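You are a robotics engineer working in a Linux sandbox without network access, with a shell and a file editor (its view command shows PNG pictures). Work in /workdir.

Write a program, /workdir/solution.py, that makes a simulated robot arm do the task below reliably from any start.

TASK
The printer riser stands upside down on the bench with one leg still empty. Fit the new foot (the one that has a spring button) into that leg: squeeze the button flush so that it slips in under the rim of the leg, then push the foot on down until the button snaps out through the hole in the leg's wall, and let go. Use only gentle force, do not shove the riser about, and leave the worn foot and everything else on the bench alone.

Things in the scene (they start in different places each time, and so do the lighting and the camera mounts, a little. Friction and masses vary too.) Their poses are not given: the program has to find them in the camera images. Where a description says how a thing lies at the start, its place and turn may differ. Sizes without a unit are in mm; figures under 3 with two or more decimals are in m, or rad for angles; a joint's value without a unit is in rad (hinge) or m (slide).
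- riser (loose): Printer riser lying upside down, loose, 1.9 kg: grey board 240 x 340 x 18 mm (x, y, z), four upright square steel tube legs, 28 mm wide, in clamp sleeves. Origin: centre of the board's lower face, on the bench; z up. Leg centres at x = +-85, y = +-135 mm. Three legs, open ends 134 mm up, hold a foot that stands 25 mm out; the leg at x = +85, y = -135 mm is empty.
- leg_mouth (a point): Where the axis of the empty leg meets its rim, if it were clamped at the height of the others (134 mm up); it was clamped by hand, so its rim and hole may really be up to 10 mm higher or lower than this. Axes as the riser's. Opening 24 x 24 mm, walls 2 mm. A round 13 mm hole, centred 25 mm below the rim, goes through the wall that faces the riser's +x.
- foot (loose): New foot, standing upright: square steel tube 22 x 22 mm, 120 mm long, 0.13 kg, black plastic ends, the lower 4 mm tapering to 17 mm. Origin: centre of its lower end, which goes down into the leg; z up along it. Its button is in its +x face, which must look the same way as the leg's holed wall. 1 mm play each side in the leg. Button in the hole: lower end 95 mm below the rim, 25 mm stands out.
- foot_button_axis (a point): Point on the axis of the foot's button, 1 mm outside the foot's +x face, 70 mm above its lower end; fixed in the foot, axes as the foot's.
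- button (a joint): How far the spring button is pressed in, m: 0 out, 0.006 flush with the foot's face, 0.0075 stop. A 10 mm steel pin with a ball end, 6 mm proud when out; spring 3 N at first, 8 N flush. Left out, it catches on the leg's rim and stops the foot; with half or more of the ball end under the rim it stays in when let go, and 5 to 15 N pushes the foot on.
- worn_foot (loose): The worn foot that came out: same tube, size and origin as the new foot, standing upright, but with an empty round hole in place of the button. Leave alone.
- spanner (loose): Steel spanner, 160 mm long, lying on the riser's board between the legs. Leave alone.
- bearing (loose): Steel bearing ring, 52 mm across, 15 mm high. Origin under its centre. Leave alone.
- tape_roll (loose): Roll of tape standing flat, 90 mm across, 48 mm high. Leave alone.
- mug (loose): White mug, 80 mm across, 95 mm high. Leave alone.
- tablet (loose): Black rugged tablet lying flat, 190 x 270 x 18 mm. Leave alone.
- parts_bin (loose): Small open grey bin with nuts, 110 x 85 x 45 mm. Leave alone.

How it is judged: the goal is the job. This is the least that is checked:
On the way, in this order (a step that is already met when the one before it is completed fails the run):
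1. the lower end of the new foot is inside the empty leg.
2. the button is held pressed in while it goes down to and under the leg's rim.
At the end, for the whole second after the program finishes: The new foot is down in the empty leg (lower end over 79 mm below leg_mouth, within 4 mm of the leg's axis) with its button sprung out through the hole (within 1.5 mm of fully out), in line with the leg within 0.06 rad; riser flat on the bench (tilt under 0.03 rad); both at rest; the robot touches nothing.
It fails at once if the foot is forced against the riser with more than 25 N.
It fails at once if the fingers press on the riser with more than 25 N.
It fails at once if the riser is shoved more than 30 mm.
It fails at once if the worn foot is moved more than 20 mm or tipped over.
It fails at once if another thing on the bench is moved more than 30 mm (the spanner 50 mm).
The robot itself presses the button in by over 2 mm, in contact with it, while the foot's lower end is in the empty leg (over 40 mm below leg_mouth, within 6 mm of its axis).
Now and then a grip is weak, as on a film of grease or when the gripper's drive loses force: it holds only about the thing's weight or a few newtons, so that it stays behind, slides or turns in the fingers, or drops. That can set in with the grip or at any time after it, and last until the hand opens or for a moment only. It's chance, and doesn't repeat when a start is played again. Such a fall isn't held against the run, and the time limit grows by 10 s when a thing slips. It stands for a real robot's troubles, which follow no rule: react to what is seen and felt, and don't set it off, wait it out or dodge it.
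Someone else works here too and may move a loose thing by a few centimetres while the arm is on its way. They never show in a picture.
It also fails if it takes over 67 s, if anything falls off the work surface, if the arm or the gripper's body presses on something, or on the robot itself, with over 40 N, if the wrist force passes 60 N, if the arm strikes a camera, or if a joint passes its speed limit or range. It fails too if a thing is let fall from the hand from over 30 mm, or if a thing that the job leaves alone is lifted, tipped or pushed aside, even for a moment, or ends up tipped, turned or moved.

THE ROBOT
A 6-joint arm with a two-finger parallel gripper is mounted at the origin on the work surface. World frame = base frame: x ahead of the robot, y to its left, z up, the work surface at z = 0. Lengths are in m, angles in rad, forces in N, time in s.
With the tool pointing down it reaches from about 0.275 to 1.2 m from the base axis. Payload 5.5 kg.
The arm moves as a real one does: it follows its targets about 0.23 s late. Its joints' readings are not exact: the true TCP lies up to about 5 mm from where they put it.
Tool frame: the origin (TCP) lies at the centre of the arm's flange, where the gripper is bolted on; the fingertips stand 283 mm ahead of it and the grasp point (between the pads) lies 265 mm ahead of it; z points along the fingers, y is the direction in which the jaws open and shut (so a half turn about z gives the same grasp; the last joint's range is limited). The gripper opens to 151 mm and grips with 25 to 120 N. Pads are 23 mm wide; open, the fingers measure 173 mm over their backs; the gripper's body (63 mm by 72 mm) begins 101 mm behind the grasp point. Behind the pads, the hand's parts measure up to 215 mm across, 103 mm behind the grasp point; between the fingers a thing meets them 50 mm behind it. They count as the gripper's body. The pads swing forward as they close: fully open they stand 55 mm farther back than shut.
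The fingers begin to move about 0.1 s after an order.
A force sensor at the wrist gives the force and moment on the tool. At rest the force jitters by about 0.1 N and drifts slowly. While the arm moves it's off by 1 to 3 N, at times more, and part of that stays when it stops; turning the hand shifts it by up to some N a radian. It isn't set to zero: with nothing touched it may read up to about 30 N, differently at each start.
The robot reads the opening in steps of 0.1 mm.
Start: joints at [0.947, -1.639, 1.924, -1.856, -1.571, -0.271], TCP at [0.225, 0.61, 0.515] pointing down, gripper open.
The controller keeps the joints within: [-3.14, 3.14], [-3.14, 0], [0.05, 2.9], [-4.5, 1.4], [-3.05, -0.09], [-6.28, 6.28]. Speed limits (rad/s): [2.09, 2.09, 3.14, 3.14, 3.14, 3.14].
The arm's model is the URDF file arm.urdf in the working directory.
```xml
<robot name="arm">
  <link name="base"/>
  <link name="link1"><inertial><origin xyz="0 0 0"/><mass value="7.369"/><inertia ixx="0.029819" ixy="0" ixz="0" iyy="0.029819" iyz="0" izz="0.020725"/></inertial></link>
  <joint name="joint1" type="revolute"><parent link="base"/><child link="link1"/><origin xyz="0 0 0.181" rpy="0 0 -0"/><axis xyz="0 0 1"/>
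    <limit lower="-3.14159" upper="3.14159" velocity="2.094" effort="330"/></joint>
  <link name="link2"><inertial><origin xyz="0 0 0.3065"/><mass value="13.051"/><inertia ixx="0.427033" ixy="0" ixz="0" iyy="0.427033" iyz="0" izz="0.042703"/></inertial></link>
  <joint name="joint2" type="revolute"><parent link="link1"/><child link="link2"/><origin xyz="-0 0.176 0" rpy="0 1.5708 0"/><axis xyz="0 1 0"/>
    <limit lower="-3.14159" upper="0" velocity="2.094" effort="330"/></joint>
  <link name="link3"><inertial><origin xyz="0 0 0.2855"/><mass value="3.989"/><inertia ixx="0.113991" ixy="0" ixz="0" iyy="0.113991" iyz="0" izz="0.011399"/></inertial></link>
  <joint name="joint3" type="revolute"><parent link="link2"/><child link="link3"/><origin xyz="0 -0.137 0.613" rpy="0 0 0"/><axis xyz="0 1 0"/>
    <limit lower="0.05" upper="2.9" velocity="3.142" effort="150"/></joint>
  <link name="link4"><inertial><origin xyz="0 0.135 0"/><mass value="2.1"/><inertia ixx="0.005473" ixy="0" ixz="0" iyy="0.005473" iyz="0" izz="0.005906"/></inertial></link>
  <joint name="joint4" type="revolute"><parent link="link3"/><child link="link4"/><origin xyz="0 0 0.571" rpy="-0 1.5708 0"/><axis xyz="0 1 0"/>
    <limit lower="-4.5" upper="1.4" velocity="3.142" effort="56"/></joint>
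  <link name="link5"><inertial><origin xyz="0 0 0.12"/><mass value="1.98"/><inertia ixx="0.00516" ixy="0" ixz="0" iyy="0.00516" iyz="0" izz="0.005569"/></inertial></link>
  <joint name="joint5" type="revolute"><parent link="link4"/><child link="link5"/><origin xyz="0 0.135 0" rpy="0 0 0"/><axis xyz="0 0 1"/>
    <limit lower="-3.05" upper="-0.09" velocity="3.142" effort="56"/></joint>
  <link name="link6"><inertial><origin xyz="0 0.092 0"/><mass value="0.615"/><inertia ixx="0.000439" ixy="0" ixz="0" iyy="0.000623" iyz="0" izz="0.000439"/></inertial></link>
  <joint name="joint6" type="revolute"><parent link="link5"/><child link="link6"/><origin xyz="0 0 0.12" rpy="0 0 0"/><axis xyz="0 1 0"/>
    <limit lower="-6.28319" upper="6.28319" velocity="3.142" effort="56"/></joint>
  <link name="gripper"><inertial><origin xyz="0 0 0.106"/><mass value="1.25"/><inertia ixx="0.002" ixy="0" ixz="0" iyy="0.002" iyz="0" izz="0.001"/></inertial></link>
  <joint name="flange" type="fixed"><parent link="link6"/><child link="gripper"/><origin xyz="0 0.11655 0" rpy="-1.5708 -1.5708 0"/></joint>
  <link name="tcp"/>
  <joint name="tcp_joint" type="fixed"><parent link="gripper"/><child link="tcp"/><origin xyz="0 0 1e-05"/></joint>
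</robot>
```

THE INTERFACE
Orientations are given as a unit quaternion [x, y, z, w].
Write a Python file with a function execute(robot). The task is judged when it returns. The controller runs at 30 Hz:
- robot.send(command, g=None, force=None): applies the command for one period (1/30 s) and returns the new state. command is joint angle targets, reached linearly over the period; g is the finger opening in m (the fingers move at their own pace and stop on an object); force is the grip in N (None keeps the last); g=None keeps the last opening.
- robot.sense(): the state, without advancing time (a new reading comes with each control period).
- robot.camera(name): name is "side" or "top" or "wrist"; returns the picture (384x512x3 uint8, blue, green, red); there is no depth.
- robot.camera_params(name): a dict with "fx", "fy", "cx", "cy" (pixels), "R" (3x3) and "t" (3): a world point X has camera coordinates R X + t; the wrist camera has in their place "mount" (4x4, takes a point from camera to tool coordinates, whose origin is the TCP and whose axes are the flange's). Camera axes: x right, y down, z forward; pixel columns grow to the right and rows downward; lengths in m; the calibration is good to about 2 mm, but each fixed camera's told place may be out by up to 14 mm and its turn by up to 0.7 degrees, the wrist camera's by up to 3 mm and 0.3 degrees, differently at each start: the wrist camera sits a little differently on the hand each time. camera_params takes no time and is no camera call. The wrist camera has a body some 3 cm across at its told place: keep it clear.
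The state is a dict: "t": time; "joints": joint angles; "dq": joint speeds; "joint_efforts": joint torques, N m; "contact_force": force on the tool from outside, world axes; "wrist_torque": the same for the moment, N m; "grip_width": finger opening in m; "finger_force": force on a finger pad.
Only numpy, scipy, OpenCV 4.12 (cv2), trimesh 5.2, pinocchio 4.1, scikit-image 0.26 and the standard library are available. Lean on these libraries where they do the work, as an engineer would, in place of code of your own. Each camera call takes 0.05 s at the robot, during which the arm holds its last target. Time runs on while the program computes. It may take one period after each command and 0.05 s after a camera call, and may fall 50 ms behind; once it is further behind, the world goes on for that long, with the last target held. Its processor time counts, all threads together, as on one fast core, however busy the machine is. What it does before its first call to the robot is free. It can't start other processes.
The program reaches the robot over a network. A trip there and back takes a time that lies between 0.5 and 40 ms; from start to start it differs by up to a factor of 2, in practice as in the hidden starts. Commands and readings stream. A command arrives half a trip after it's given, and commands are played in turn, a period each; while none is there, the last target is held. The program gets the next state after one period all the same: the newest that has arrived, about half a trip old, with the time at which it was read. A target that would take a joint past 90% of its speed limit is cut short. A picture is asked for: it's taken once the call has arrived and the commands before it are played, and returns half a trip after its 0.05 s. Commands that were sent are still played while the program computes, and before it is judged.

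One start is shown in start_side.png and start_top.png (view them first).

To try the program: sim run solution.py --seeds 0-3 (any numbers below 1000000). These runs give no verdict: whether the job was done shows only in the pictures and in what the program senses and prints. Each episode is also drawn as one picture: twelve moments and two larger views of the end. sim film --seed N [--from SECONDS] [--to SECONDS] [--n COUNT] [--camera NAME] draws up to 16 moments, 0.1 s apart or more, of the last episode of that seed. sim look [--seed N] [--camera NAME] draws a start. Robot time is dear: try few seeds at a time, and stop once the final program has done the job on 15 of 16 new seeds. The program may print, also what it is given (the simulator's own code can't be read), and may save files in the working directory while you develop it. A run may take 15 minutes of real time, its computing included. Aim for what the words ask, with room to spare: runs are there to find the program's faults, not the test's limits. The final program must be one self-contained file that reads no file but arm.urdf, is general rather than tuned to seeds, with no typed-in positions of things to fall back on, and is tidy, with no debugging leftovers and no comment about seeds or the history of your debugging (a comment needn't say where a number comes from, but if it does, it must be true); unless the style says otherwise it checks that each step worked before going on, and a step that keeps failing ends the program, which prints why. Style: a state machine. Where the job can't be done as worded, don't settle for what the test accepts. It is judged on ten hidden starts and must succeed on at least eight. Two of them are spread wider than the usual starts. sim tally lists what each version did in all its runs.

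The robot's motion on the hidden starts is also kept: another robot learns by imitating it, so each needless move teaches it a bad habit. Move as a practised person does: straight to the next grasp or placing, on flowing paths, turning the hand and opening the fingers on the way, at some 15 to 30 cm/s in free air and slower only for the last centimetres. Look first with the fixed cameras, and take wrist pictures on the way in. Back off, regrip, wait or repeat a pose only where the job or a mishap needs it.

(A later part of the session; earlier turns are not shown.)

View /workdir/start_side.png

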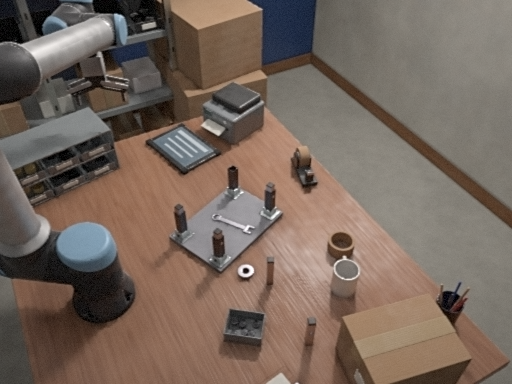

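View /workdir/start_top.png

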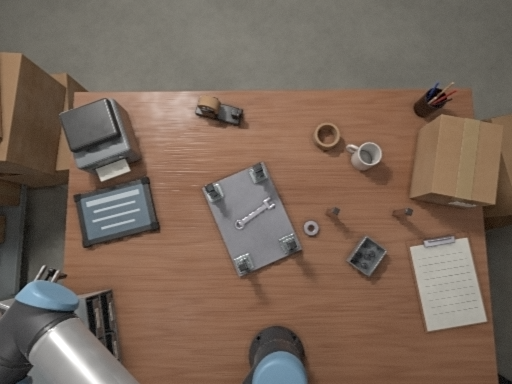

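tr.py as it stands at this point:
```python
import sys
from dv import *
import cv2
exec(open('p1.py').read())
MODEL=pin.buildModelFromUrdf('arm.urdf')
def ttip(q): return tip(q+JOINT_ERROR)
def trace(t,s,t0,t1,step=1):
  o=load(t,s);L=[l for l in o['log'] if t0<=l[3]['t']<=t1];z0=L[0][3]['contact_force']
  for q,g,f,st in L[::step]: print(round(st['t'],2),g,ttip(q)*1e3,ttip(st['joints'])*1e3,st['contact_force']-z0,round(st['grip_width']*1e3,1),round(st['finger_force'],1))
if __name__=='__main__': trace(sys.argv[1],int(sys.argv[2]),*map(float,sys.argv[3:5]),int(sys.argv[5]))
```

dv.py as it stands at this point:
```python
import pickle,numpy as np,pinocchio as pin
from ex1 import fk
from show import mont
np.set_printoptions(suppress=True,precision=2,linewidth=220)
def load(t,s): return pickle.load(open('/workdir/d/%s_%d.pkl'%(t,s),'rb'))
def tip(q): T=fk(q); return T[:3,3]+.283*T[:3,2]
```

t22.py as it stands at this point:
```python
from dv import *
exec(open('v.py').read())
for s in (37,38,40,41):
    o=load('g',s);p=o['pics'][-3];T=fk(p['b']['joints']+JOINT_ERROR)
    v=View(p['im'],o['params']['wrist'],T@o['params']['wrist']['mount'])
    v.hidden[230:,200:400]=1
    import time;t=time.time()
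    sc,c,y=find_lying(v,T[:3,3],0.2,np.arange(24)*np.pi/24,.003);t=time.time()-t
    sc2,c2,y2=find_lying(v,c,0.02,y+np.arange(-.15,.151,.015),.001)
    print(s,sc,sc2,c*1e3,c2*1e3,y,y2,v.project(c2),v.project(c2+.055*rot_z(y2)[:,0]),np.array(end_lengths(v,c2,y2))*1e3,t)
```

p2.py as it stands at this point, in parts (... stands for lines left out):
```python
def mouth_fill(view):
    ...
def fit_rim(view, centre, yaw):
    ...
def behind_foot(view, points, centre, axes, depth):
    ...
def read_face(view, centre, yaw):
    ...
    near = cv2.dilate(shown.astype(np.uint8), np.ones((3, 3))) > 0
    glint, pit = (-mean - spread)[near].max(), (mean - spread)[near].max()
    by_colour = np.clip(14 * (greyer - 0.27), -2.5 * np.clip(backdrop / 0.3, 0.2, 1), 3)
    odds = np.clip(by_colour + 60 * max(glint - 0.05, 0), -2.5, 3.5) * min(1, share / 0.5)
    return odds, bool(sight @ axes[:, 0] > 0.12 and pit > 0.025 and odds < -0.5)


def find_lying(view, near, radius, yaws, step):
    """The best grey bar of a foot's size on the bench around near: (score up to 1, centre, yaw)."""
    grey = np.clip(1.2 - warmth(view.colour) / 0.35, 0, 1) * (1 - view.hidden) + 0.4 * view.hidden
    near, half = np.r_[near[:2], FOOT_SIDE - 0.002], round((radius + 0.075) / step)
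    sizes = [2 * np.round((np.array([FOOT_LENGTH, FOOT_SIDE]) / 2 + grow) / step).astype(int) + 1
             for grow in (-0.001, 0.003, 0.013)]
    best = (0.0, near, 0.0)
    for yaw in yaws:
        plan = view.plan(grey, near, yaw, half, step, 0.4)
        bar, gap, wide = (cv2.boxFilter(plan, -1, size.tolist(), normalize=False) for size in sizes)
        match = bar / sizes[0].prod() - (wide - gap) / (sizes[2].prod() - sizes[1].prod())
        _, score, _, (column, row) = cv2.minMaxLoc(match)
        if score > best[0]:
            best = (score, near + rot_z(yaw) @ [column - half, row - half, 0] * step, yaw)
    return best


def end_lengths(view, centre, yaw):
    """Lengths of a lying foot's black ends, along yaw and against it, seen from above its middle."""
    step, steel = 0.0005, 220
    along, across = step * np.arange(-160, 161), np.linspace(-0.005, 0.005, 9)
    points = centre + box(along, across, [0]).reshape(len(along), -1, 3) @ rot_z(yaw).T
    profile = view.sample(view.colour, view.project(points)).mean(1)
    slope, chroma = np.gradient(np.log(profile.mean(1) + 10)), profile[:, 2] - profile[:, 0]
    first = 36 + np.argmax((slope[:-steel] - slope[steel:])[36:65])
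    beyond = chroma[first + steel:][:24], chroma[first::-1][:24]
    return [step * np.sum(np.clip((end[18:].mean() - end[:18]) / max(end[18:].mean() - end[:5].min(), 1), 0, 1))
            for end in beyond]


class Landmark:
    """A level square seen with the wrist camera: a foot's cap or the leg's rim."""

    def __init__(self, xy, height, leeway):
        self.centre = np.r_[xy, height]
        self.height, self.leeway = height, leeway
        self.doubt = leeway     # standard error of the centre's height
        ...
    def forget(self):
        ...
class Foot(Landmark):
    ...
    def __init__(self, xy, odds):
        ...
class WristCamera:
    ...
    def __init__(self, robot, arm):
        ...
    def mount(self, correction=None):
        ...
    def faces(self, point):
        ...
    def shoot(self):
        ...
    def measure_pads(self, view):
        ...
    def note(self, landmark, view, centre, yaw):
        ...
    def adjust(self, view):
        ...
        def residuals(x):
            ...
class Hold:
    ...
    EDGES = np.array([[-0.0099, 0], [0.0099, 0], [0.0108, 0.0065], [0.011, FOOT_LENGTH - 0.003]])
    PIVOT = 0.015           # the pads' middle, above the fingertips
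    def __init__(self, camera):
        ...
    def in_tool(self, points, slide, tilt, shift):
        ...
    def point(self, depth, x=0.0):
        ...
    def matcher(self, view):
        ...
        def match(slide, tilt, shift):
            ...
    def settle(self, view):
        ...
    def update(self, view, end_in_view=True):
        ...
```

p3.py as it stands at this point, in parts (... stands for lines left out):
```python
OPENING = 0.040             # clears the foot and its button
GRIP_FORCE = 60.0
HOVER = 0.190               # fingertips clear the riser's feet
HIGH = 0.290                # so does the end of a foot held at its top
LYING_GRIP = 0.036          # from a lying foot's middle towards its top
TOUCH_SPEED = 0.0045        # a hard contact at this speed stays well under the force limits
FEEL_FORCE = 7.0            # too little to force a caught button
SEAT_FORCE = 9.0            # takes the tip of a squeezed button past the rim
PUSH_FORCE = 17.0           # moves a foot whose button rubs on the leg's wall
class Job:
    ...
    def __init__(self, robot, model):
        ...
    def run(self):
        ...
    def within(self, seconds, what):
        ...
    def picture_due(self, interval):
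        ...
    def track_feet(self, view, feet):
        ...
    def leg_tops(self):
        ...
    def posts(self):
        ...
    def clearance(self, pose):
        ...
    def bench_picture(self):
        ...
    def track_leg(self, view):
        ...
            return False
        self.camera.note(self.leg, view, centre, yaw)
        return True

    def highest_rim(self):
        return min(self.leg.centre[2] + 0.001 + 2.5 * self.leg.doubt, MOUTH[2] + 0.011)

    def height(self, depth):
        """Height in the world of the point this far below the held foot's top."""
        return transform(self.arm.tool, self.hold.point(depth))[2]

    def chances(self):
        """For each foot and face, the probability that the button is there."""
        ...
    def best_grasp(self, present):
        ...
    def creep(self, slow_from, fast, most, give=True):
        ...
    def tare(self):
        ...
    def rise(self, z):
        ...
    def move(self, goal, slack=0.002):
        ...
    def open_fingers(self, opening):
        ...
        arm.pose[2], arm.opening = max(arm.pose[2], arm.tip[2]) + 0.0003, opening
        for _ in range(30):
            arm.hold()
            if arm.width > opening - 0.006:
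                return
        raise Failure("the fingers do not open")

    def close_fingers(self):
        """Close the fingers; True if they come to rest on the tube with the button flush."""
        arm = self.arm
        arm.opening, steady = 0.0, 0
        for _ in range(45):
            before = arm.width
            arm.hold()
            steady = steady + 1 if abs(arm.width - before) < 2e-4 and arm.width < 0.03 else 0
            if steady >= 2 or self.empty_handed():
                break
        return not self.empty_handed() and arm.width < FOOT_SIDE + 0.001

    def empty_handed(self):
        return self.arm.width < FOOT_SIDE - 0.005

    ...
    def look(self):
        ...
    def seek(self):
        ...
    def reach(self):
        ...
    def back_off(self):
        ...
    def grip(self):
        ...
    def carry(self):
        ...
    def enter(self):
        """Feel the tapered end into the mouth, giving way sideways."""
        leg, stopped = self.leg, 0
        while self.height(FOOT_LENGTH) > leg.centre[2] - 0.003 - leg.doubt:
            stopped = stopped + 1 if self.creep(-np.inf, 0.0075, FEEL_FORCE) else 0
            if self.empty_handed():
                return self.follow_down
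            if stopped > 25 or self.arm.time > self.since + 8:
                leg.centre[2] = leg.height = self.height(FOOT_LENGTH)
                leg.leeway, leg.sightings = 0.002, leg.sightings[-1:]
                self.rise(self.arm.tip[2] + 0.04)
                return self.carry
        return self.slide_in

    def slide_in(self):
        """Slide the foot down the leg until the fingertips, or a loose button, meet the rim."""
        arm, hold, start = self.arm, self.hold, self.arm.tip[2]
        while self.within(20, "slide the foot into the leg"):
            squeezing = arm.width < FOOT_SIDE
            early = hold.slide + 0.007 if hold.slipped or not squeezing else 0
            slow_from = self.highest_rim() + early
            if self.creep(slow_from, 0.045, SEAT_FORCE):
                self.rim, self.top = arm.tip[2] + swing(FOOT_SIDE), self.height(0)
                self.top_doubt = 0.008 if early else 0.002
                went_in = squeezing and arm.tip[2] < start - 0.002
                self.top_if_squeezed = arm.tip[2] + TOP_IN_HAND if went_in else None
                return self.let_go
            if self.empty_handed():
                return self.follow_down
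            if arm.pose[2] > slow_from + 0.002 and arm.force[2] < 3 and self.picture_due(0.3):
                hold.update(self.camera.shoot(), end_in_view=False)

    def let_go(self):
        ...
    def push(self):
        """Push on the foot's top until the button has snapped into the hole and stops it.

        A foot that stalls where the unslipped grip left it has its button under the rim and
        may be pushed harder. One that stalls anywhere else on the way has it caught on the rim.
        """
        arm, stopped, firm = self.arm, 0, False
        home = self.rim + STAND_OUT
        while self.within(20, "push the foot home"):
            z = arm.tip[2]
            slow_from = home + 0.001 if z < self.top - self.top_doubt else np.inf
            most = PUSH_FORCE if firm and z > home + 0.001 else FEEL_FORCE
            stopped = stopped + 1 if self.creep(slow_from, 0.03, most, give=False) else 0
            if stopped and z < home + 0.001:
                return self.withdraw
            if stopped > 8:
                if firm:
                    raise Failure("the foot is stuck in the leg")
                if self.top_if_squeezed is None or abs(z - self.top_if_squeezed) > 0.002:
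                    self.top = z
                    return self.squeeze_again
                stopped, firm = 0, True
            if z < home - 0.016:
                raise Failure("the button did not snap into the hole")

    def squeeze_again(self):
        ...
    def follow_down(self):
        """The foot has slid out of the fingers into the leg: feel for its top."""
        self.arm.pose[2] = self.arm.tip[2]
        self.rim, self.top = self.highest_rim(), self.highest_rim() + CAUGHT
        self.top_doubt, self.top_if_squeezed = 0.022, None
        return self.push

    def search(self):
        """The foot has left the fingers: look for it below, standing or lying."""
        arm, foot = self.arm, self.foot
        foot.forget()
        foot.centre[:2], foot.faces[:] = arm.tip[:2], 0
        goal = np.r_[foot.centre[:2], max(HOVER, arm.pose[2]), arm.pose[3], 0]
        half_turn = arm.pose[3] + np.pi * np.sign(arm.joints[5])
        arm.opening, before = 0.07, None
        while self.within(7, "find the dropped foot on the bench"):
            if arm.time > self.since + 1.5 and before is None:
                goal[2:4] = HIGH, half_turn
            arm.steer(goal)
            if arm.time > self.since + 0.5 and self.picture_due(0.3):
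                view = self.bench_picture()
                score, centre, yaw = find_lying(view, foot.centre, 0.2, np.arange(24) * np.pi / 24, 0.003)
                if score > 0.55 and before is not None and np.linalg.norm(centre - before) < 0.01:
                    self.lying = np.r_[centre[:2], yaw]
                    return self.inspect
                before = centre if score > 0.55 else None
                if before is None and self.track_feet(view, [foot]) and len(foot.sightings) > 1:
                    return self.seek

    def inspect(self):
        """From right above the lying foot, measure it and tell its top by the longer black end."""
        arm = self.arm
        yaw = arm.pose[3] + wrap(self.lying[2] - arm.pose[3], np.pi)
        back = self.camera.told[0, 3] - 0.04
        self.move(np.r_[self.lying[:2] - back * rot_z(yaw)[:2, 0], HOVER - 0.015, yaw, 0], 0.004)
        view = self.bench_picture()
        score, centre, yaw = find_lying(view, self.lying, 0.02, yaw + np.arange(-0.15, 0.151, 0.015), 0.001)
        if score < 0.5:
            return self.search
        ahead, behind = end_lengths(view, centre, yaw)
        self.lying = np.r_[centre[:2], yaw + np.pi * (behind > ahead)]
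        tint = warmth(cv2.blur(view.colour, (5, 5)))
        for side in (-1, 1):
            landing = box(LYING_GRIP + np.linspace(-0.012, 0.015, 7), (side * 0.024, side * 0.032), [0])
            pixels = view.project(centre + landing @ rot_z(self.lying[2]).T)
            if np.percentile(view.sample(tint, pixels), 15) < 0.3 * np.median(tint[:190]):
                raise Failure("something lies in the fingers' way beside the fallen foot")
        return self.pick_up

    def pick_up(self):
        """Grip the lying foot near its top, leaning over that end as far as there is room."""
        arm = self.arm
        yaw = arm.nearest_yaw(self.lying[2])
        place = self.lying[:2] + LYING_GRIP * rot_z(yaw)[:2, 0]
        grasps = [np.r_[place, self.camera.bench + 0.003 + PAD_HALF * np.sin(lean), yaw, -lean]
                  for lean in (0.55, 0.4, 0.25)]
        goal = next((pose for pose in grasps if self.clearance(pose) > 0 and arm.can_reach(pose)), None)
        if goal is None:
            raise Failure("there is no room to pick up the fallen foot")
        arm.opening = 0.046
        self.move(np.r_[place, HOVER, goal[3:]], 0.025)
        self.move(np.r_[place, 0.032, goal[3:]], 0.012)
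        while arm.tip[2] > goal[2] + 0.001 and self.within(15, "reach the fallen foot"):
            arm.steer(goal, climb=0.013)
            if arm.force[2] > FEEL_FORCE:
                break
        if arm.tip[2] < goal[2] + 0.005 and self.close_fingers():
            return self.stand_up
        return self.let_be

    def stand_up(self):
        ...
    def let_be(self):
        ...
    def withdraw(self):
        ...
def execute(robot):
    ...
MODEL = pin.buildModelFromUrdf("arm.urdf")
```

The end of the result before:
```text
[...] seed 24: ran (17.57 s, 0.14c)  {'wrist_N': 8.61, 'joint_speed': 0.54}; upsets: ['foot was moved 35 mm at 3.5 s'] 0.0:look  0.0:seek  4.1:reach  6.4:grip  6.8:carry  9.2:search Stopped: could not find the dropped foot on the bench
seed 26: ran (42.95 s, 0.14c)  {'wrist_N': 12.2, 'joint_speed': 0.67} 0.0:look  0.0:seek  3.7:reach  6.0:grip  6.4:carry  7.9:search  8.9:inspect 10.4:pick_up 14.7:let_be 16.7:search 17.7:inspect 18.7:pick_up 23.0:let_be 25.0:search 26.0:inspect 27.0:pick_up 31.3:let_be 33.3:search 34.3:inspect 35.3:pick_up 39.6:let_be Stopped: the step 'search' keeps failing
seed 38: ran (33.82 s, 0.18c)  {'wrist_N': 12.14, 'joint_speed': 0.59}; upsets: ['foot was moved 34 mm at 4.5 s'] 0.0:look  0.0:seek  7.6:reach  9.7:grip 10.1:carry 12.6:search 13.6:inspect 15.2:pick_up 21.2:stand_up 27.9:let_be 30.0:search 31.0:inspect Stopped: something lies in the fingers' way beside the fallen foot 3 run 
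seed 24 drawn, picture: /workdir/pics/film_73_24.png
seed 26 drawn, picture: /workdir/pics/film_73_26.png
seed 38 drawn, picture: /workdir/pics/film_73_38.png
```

```bash
cd /workdir && python3 tr.py i 41 13.3 14.8 2; echo;  python3 tr.py i 26 13.2 15 3; echo; python3 tr.py i 38 20.4 21.4 3;echo;  python3 tr.py i 38 26 29.2 4; python3 - <<'P'
from dv import *
o=load('i',24);ims=[p['im'] for p in o['pics'] if 9.5<p['b']['t']][0:10:4]
o=load('i',26);ims+=[p['im'] for p in o['pics'] if 10<p['b']['t']][:4:3]
o=load('i',38);ims+=[p['im'] for p in o['pics'] if 14<p['b']['t']][:4]
mont(ims,3,'m.png')
P
sim film --seed 38 --from 20 --to 30 --n 12 --camera wrist
```

View /workdir/m.png

```text
13.32 0.0 [448.61 370.1  208.64] [448.49 370.05 210.36] [0. 0. 0.] 20.1 59.7
13.38 0.0 [448.61 370.1  208.14] [448.47 370.05 209.85] [ 0.09  0.03 -0.05] 20.1 59.7
13.45 0.0 [448.61 370.1  207.64] [448.47 370.05 209.34] [ 0.1  -0.05 -0.02] 20.1 59.7
13.52 0.0 [448.61 370.1  207.14] [448.48 370.05 208.85] [ 0.17  0.09 -0.04] 20.1 59.7
13.58 0.0 [448.61 370.1  206.64] [448.49 370.05 208.36] [0.12 0.17 0.01] 20.1 59.7
13.65 0.0 [448.61 370.1  206.14] [448.48 370.05 207.86] [ 0.17  0.02 -0.  ] 20.1 59.7
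13.72 0.0 [448.61 370.1  205.64] [448.48 370.05 207.36] [0.19 0.07 0.27] 20.1 59.7
13.78 0.034 [448.61 370.1  205.14] [448.48 370.05 206.85] [0.11 0.1  0.35] 20.1 59.7
13.85 0.034 [448.61 370.1  204.64] [448.48 370.05 206.35] [ 0.15 -0.08  0.02] 20.1 59.7
13.92 0.034 [448.61 370.1  204.14] [448.45 370.06 205.84] [-1.71  0.94  0.48] 25.3 2.9
13.98 0.034 [448.6  370.11 203.64] [448.56 370.09 205.46] [-0.21 -0.17  2.13] 33.7 0.0
14.05 0.034 [448.6  370.11 203.14] [448.59 370.11 205.01] [-0.44 -0.13  1.93] 34.0 0.2
14.12 0.034 [448.6  370.11 202.64] [448.6  370.12 204.53] [-0.3  -0.02  1.86] 34.0 0.1
14.18 0.0 [448.6  370.11 202.14] [448.6  370.12 204.04] [-0.17  0.18  2.04] 34.0 0.1
14.25 0.0 [448.6  370.11 201.31] [448.59 370.12 203.54] [-0.32  0.19  2.  ] 34.0 0.1
14.4 0.0 [448.61 370.08 202.76] [449.55 370.33 203.4 ] [-0.67 -0.24 16.1 ] 20.4 61.6
14.47 0.0 [448.6  370.08 203.11] [449.64 370.49 203.25] [-0.75 -1.52 18.95] 20.3 61.9
14.53 0.03 [448.6  370.07 203.56] [449.69 370.44 203.33] [-0.28 -1.1  15.  ] 20.3 60.4
14.6 0.03 [448.6  370.07 203.56] [449.57 370.36 203.47] [ 1.06 -0.71 10.9 ] 20.3 60.6
14.67 0.03 [448.6  370.07 203.56] [449.16 370.29 203.41] [-2.18  1.45  3.34] 25.3 3.5
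14.73 0.03 [448.6  370.07 206.56] [448.69 370.12 203.17] [-0.06 -0.28  1.72] 29.9 0.0
14.8 0.03 [448.6  370.07 213.56] [448.57 370.09 203.33] [-0.15  0.13  1.49] 30.0 0.1

13.22 0.046 [469.62 -46.29  20.73] [469.62 -46.3   24.01] [0. 0. 0.] 46.0 0.0
13.32 0.046 [469.62 -46.29  19.43] [469.63 -46.31  22.71] [-0.37 -0.24 -0.21] 46.0 0.0
13.42 0.046 [469.62 -46.29  18.13] [469.62 -46.3   21.41] [-0.26 -0.32  0.03] 46.0 0.0
13.52 0.046 [469.62 -46.29  16.83] [469.61 -46.29  20.1 ] [-0.37 -0.03  0.04] 46.0 0.0
13.62 0.046 [469.62 -46.29  15.53] [469.61 -46.3   18.81] [-0.12 -0.06 -0.3 ] 46.0 0.0
13.72 0.046 [469.62 -46.29  14.23] [469.62 -46.3   17.51] [-0.34 -0.21 -0.52] 46.0 0.0
13.82 0.046 [469.62 -46.29  12.93] [469.62 -46.3   16.21] [-0.22 -0.19 -0.25] 46.0 0.0
13.92 0.046 [469.62 -46.29  11.63] [469.62 -46.3   14.9 ] [-0.2  -0.24 -0.41] 46.0 0.0
14.02 0.046 [469.62 -46.29  10.33] [469.62 -46.29  13.61] [-0.55  0.2  -0.38] 46.0 0.0
14.12 0.046 [469.62 -46.29   9.03] [469.63 -46.31  12.31] [-0.14 -0.31 -0.27] 46.0 0.0
14.22 0.046 [469.62 -46.29   8.54] [469.62 -46.3   11.01] [-0.03  0.11 -0.14] 46.0 0.0
14.32 0.046 [469.62 -46.29   8.54] [469.6  -46.27   9.82] [-0.07  0.03 -0.3 ] 46.0 0.0
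14.42 0.0 [469.62 -46.29   8.54] [469.6  -46.28   9.12] [-0.23 -0.17 -0.15] 46.0 0.0
14.52 0.0 [469.62 -46.29   8.54] [469.61 -46.29   8.79] [-0.29 -0.08 -0.43] 41.0 0.0
14.62 0.0 [469.62 -46.29   8.54] [469.68 -46.31   8.72] [-2.34 -0.81 14.43] 25.9 43.6
14.72 0.0 [469.62 -46.29   8.54] [469.99 -46.42   8.96] [-1.59  0.39 11.45] 24.5 59.9
14.82 0.05 [469.62 -46.29   9.26] [469.99 -46.42   8.96] [-1.56  0.44 11.57] 24.5 59.9
14.92 0.05 [469.62 -46.29   9.26] [469.71 -46.37   8.91] [-0.3  -0.22 -0.26] 34.9 0.0

20.4 0.046 [610.01 -64.15  10.77] [610.02 -64.15  14.05] [0. 0. 0.] 46.0 0.0
20.5 0.046 [610.01 -64.15   9.47] [610.02 -64.15  12.74] [-0.2  -0.14 -0.18] 46.0 0.0
20.6 0.046 [610.01 -64.15   8.58] [610.02 -64.15  11.44] [-0.03  0.09 -0.22] 46.0 0.0
20.7 0.046 [610.01 -64.15   8.58] [610.01 -64.15  10.18] [-0.26  0.26 -0.29] 46.0 0.0
20.8 0.0 [610.01 -64.15   8.58] [609.99 -64.14   9.31] [-0.28  0.11 -0.23] 46.0 0.0
20.9 0.0 [610.01 -64.15   8.58] [610.   -64.15   8.89] [-0.19  0.11 -0.24] 45.4 0.0
21.0 0.0 [610.01 -64.15   8.58] [610.   -64.14   8.7 ] [-0.23  0.14 -0.19] 30.4 0.0
21.1 0.0 [610.01 -64.15   8.58] [610.52 -64.35   9.2 ] [-0.08  0.77  5.64] 18.4 60.4
21.2 0.0 [610.01 -64.15   9.58] [610.52 -64.35   9.17] [-0.48  1.11  8.95] 18.4 60.9
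21.3 0.0 [610.01 -64.15  18.58] [610.5  -64.33   9.22] [ 0.94 -0.15  3.95] 18.4 60.4
21.4 0.0 [610.01 -64.15  36.58] [609.85 -64.1   10.7 ] [-0.08  0.2  -2.77] 18.4 60.6

26.0 0.0 [ 408.9  -450.85  101.43] [ 408.87 -450.79  102.96] [0. 0. 0.] 18.4 60.7
26.13 0.0 [ 408.9  -450.85  100.83] [ 408.87 -450.81  102.04] [-0.2   0.04  0.21] 18.4 60.7
26.27 0.0 [ 408.9  -450.85  100.23] [ 408.87 -450.8   101.34] [-0.01 -0.09  0.19] 18.4 60.7
26.4 0.0 [ 408.9  -450.85   99.63] [ 408.87 -450.81  100.7 ] [ 0.05 -0.01  0.09] 18.4 60.7
26.53 0.0 [ 408.9  -450.85   99.03] [ 408.88 -450.81  100.09] [-0.11  0.06  0.33] 18.4 60.7
26.67 0.0 [ 408.9  -450.85   98.43] [ 408.88 -450.82   99.5 ] [-0.12 -0.    0.15] 18.4 60.7
26.8 0.0 [ 408.9  -450.85   97.83] [ 408.87 -450.82   98.89] [-0.15  0.02  0.11] 18.4 60.7
26.93 0.0 [ 408.9  -450.85   97.23] [ 408.87 -450.83   98.3 ] [-0.1  -0.04  0.06] 18.4 60.7
27.07 0.0 [ 408.9  -450.85   96.63] [ 408.87 -450.82   97.69] [-0.33  0.06  0.06] 18.4 60.7
27.2 0.0 [ 408.9  -450.85   96.03] [ 408.87 -450.82   97.09] [-0.35  0.04 -0.12] 18.4 60.7
27.33 0.0 [ 408.9  -450.85   95.43] [ 408.88 -450.82   96.49] [-0.18  0.17  0.06] 18.4 60.7
27.47 0.0 [ 408.9  -450.85   94.83] [ 408.88 -450.81   95.89] [-0.27  0.03  0.07] 18.4 60.7
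27.6 0.0 [ 408.9  -450.85   94.23] [ 408.87 -450.81   95.29] [-0.34  0.12 -0.18] 18.4 60.7
27.73 0.0 [ 408.9  -450.85   93.63] [ 408.87 -450.82   94.69] [-0.28  0.15 -0.02] 18.4 60.7
27.87 0.0 [ 408.9  -450.85   93.03] [ 408.88 -450.81   94.11] [-0.37  0.03  3.12] 18.4 60.9
28.0 0.05 [ 408.9  -450.85   94.29] [ 409.   -450.95   93.92] [-1.67  0.29 12.  ] 18.4 61.6
28.13 0.05 [ 408.9  -450.85   94.29] [ 408.9  -450.87   93.84] [-0.33  0.25  1.43] 28.7 0.0
28.27 0.05 [ 408.9  -450.85   95.29] [ 408.9  -450.85   94.09] [-0.29  0.04  1.54] 49.2 0.0
28.4 0.05 [ 408.9  -450.85  109.29] [ 408.9  -450.8    94.61] [-0.34  0.03  0.73] 50.0 0.0
28.53 0.05 [ 408.9  -450.85  136.64] [ 408.88 -450.66  100.54] [-0.31  0.58 -0.39] 50.0 0.0
28.67 0.05 [ 408.9  -450.85  158.01] [ 408.88 -450.83  117.29] [ 0.02 -0.64  0.69] 50.0 0.0
28.8 0.05 [ 408.9  -450.85  168.73] [ 408.91 -451.2   138.89] [ 0.1  -0.21  1.54] 50.0 0.0
28.93 0.05 [ 408.9  -450.85  170.  ] [ 408.93 -451.26  156.11] [0.48 0.53 1.92] 50.0 0.0
29.07 0.05 [ 408.9  -450.85  180.  ] [ 408.95 -451.09  165.22] [0.07 0.16 1.  ] 50.0 0.0
29.2 0.05 [ 408.9  -450.85  199.35] [ 408.81 -450.81  172.03] [-0.25 -0.52 -0.54] 50.0 0.0
picture: /workdir/pics/part_2_38.png
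```

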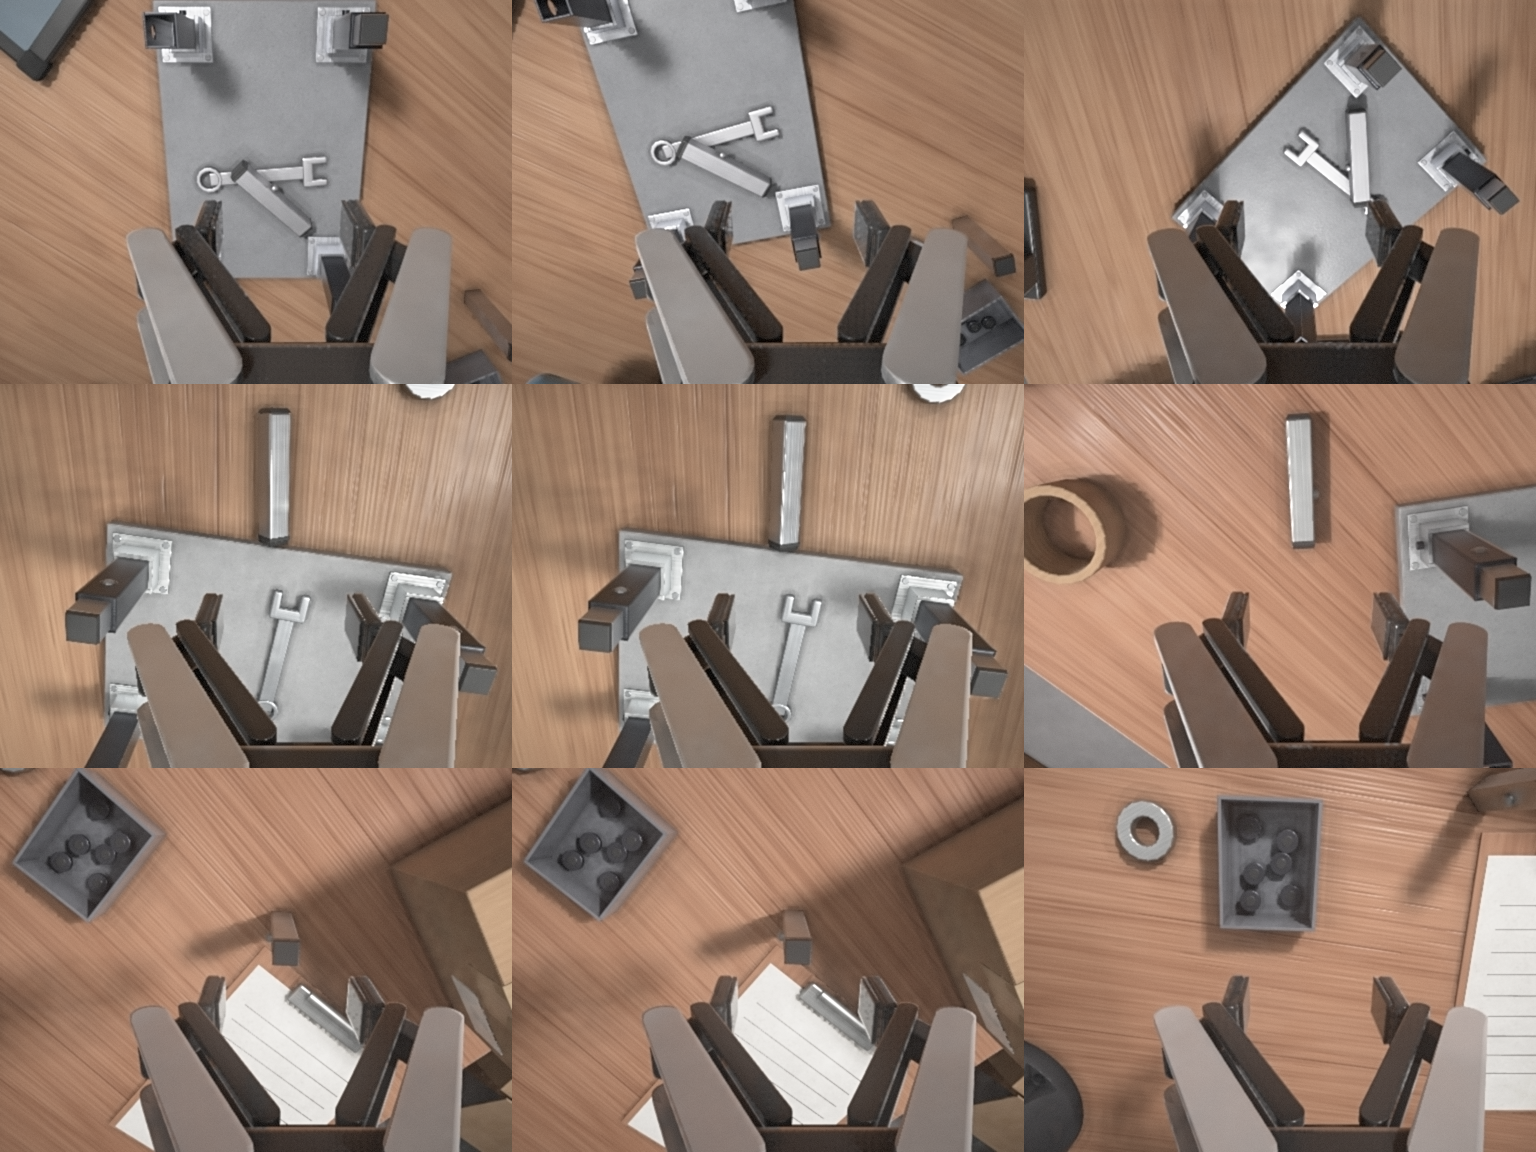

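```bash
cd /workdir && python3 - <<'P'
s=open('p2.py').read()
a=s.index("def find_lying");b=s.index("def end_lengths")
s=s[:a]+'''def find_lying(view, near, radius, yaws, step):
    """The best grey bar of a foot's size on the bench around near: (score up to 1, centre, yaw)."""
    grey = np.clip(1.2 - warmth(view.colour) / 0.35, 0, 1) * (1 - view.hidden) + 0.4 * view.hidden
    near, half = np.r_[near[:2], FOOT_SIDE - 0.002], round((radius + 0.075) / step)
    length, width, rim = (2 * round(size / 2 / step) + 1 for size in (0.118, 0.020, 0.009))
    best = (0.0, near, 0.0)
    for yaw in yaws:
        plan = view.plan(grey, near, yaw, half, step, 0.4)
        sides, ends = cv2.blur(plan, (length, rim)), cv2.blur(plan, (rim, width))
        beside = np.maximum(*(np.roll(sides, sign * round(0.018 / step), 0) for sign in (-1, 1)))
        beyond = sum(np.roll(ends, sign * round(0.067 / step), 1) for sign in (-1, 1)) / 2
        match = cv2.blur(plan, (length, width)) - 0.7 * beside - 0.3 * beyond
        _, score, _, (column, row) = cv2.minMaxLoc(match)
        if score > best[0]:
            best = (score, near + rot_z(yaw) @ [column - half, row - half, 0] * step, yaw)
    return best


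'''+s[b:]
open('p2.py','w').write(s)

s=open('p3.py').read()
s=s.replace('''    def close_fingers(self):
        """Close the fingers; True if they come to rest on the tube with the button flush."""''','''    def close_fingers(self, widest=FOOT_SIDE + 0.001):
        """Close the fingers; True if they come to rest on the foot, by default with the button flush."""''')
s=s.replace("arm.width < FOOT_SIDE + 0.001\n","arm.width < widest\n")
s=s.replace("return self.arm.width < FOOT_SIDE - 0.005","return self.arm.width < FOOT_SIDE - 0.008")
s=s.replace("and self.close_fingers():\n            return self.stand_up","and self.close_fingers(0.03):\n            return self.stand_up")
s=s.replace('''                view = self.bench_picture()
                score, centre, yaw = find_lying(view, foot.centre''','''                view = self.bench_picture()
                if self.track_feet(view, [foot]):
                    return self.seek
                score, centre, yaw = find_lying(view, foot.centre''')
s=s.replace('''                if before is None and self.track_feet(view, [foot]) and len(foot.sightings) > 1:
                    return self.seek
''','')
s=s.replace('''    def height(self''','''    def lowest_rim(self):
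        return max(self.leg.centre[2] - 0.003 - 2.5 * self.leg.doubt, MOUTH[2] - 0.011)

    def height(self''')
s=s.replace('''        while self.height(FOOT_LENGTH) > leg.centre[2] - 0.003 - leg.doubt:
            stopped = stopped + 1 if self.creep(-np.inf, 0.0075, FEEL_FORCE) else 0
''','''        while (depth := self.lowest_rim() - self.height(FOOT_LENGTH)) < 0.008:
            stopped = stopped + 1 if self.creep(-np.inf, 0.0075 if depth < 0 else 0.045, FEEL_FORCE) else 0
''')
s=s.replace('''                self.rim, self.top = arm.tip[2] + swing(FOOT_SIDE), self.height(0)
                self.top_doubt = 0.008 if early else 0.002
''','''                self.rim = min(arm.tip[2] + swing(FOOT_SIDE), MOUTH[2] + 0.011)
                self.top, self.top_doubt = self.height(0), 0.002
                if early or arm.tip[2] > slow_from + 0.002:
                    self.top_doubt = max(0.008, self.top - self.lowest_rim() - CAUGHT + 0.003)
''')
s=s.replace('''                if self.top_if_squeezed is None or abs(z - self.top_if_squeezed) > 0.002:
''','''                squeezed = self.top_if_squeezed is not None and abs(z - self.top_if_squeezed) < 0.002
                if not squeezed and z > self.lowest_rim() + CAUGHT - 0.004:
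''')
s=s.replace('''        may be pushed harder. One that stalls anywhere else on the way has it caught on the rim.''','''        may be pushed harder. One that has slipped and stalls that high has it caught on the rim.''')
s=s.replace('''        self.top_doubt, self.top_if_squeezed = 0.022, None''','''        self.top_doubt, self.top_if_squeezed = self.rim - self.lowest_rim() + 0.003, None''')
open('p3.py','w').write(s)
P
cat p1.py p2.py p3.py > v.py; python3 t22.py
cat > t24.py <<'P'
from dv import *
exec(open('v.py').read())
for tag,s,t0,t1 in (('i',38,13,32),('i',26,8.3,11),('h',37,9.5,12),('h',40,12,14.5),('h',41,9,25)):
  o=load(tag,s)
  for p in o['pics']:
    if not t0<p['b']['t']<t1: continue
    T=fk(p['b']['joints']+JOINT_ERROR)
    v=View(p['im'],o['params']['wrist'],T@o['params']['wrist']['mount'])
    v.hidden[230:,120:460]=1
    sc,c,y=find_lying(v,T[:3,3],0.2,np.arange(24)*np.pi/24,.003)
    sc2,c2,y2=find_lying(v,c,0.02,y+np.arange(-.15,.151,.015),.001)
    print(s,round(p['b']['t'],1),round(sc,2),round(sc2,2),v.project(c2),np.array(end_lengths(v,c2,y2))*1e3)
P
python3 t24.py
```

```text
37 0.8873991966247559 0.9354676008224487 [420.04 271.1   20.  ] [420.04 271.1   20.  ] 2.0943951023931953 2.139395102393195 [179.1  163.68] [134.61 147.78] [5.71 4.27] 0.03163647651672363
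38 0.6785812377929688 0.726993203163147 [646.62 -57.23  20.  ] [647.54 -55.19  20.  ] 0.6544984694978736 0.6844984694978734 [289.82 191.22] [332.88 201.21] [6.56 4.92] 0.01676630973815918
40 0.7800827026367188 0.8133124709129333 [426.27 -64.8   20.  ] [427.26 -64.67  20.  ] 1.7016960206944713 1.7016960206944711 [293.53 133.79] [268.58 171.75] [6.32 4.08] 0.01755523681640625
41 0.7929491996765137 0.8455645442008972 [509.52 -47.31  20.  ] [509.2  -46.36  20.  ] 1.832595714594046 1.8925957145940457 [309.34 132.47] [356.3  136.96] [6.47 4.78] 0.028156042098999023
38 13.2 0.74 0.95 [329.81  74.08] [0.1  3.16]
38 13.6 0.78 0.9 [364.77  58.67] [0.   3.25]
38 15.2 0.88 0.98 [386.65 182.12] [1.27 7.84]
38 30.6 0.38 0.41 [261.31 221.02] [7.96 3.39]
38 31.0 0.42 0.44 [261.95 220.66] [7.73 3.88]
26 8.5 0.56 0.57 [311.16 168.72] [5.59 4.21]
26 8.9 0.52 0.56 [277.32 163.86] [3.77 4.68]
26 10.4 0.66 0.67 [277.31  93.13] [2.56 4.91]
37 9.6 0.46 0.28 [ 28.47 375.51] [2.07 5.05]
37 10.0 0.51 0.53 [228.3  215.05] [4.44 5.44]
37 10.4 0.66 0.7 [221.05 184.97] [4.43 5.91]
37 11.9 0.71 0.76 [279.89  87.43] [4.71 5.38]
40 12.0 0.8 0.83 [274.29  80.63] [6.45 3.82]
40 12.4 0.79 0.82 [253.81 114.82] [6.01 4.2 ]
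40 12.8 0.79 0.81 [233.92 146.57] [6.28 4.26]
40 14.0 0.82 0.84 [274.06  90.71] [4.76 5.01]
41 9.3 0.77 0.81 [225.13 139.11] [6.39 4.28]
41 9.7 0.78 0.81 [260.04 143.77] [6.16 4.62]
41 11.2 0.87 0.91 [278.53  87.42] [7.06 3.92]
41 24.5 0.46 0.47 [159.12  17.32] [4.91 2.82]
41 24.9 0.46 0.47 [157.66  14.46] [4.74 3.43]
```

```bash
cd /workdir && python3 - <<'P'
s=open('p2.py').read()
s=s.replace('''    near, half = np.r_[near[:2], FOOT_SIDE - 0.002], round((radius + 0.075) / step)
''','''    near, half, margin = np.r_[near[:2], FOOT_SIDE - 0.002], round(radius / step), round(0.075 / step)
''').replace("plan = view.plan(grey, near, yaw, half, step, 0.4)","plan = view.plan(grey, near, yaw, half + margin, step, 0.4)")
s=s.replace('''0.3 * beyond
        _, score, _, (column, row) = cv2.minMaxLoc(match)''','''0.3 * beyond
        _, score, _, (column, row) = cv2.minMaxLoc(match[margin:-margin, margin:-margin])''')
a=s.index("def end_lengths");b=s.index("class Landmark")
s=s[:a]+'''def top_ahead(view, centre, yaw):
    """Positive if a lying foot's top points along yaw: that black end is longer, the button nearer."""
    step, steel = 0.0005, 220
    patch = view.plan(view.colour, centre, yaw, 160, step)[124:197]
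    profile = patch[26:47].mean(0)
    slope, chroma = np.gradient(np.log(profile.mean(1) + 10)), profile[:, 2] - profile[:, 0]
    first = 36 + np.argmax((slope[:-steel] - slope[steel:])[36:65])
    lengths = []
    for end in (chroma[first + steel:][:24], chroma[first::-1][:24]):
        wood = end[18:].mean()
        lengths.append(step * np.clip((wood - end[:18]) / max(wood - end[:5].min(), 1), 0, 1).sum())
    middle = patch[:, first + steel // 2 - 45:][:, :91]
    oddness = np.mean((middle - np.median(middle, 1, keepdims=True)) ** 2, (0, 2)) + 20
    return (lengths[0] - lengths[1]) / 0.001 + 2 * np.log(oddness[59:75].mean() / oddness[16:32].mean())


'''+s[b:]
open('p2.py','w').write(s)
s=open('p3.py').read()
s=s.replace('''        ahead, behind = end_lengths(view, centre, yaw)
        self.lying = np.r_[centre[:2], yaw + np.pi * (behind > ahead)]''','''        self.lying = np.r_[centre[:2], yaw + np.pi * (top_ahead(view, centre, yaw) < 0)]''')
s=s.replace("measure it and tell its top by the longer black end.","measure it, tell its top and check for room.")
s=s.replace("score > 0.55","score > 0.5")
open('p3.py','w').write(s)
P
cat p1.py p2.py p3.py > v.py; sed -i 's/np.array(end_lengths(v,c2,y2))\*1e3/round(top_ahead(v,c2,y2),1)/' t22.py t24.py; sed -i 's/v.project(c2),/v.project(c2),round(y2,2),/' t24.py; python3 t22.py; python3 t24.py
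```

```text
37 0.8873991966247559 0.9354676008224487 [420.04 271.1   20.  ] [420.04 271.1   20.  ] 2.0943951023931953 2.139395102393195 [179.1  163.68] [134.61 147.78] 7.3 0.038095951080322266
38 0.6785812377929688 0.726993203163147 [646.62 -57.23  20.  ] [647.54 -55.19  20.  ] 0.6544984694978736 0.6844984694978734 [289.82 191.22] [332.88 201.21] 2.2 0.02797079086303711
40 0.7800827026367188 0.8133124709129333 [426.27 -64.8   20.  ] [427.26 -64.67  20.  ] 1.7016960206944713 1.7016960206944711 [293.53 133.79] [268.58 171.75] 4.3 0.029378175735473633
41 0.7929491996765137 0.8455645442008972 [509.52 -47.31  20.  ] [509.2  -46.36  20.  ] 1.832595714594046 1.8925957145940457 [309.34 132.47] [356.3  136.96] 0.2 0.030026674270629883
38 13.2 0.74 0.76 [255.15 167.89] 0.82 5.0
38 13.6 0.78 0.81 [288.28 155.99] 0.83 4.5
38 15.2 0.88 0.93 [277.21 100.98] 0.83 3.3
38 30.6 0.38 0.41 [261.31 221.02] 2.4 5.1
38 31.0 0.42 0.44 [261.95 220.66] 2.4 5.4
26 8.5 0.56 0.57 [311.16 168.72] 1.59 2.2
26 8.9 0.52 0.56 [277.32 163.86] 1.56 0.8
26 10.4 0.66 0.67 [277.31  93.13] 1.57 -3.8
37 9.6 0.29 0.3 [208.08 187.88] 1.15 6.4
37 10.0 0.51 0.53 [228.3  215.05] 2.6 4.2
37 10.4 0.66 0.7 [221.05 184.97] 2.7 -7.2
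37 11.9 0.71 0.76 [279.89  87.43] 2.7 -3.0
40 12.0 0.8 0.83 [274.29  80.63] 1.44 8.0
40 12.4 0.79 0.82 [253.81 114.82] 1.44 7.1
40 12.8 0.79 0.81 [233.92 146.57] 1.44 6.6
40 14.0 0.82 0.84 [274.06  90.71] 1.42 4.9
41 9.3 0.77 0.81 [225.13 139.11] 1.42 5.2
41 9.7 0.78 0.81 [260.04 143.77] 1.42 4.7
41 11.2 0.87 0.91 [278.53  87.42] 1.45 5.6
41 24.5 0.46 0.47 [159.12  17.32] 0.92 5.4
41 24.9 0.46 0.47 [157.66  14.46] 0.9 4.8
```

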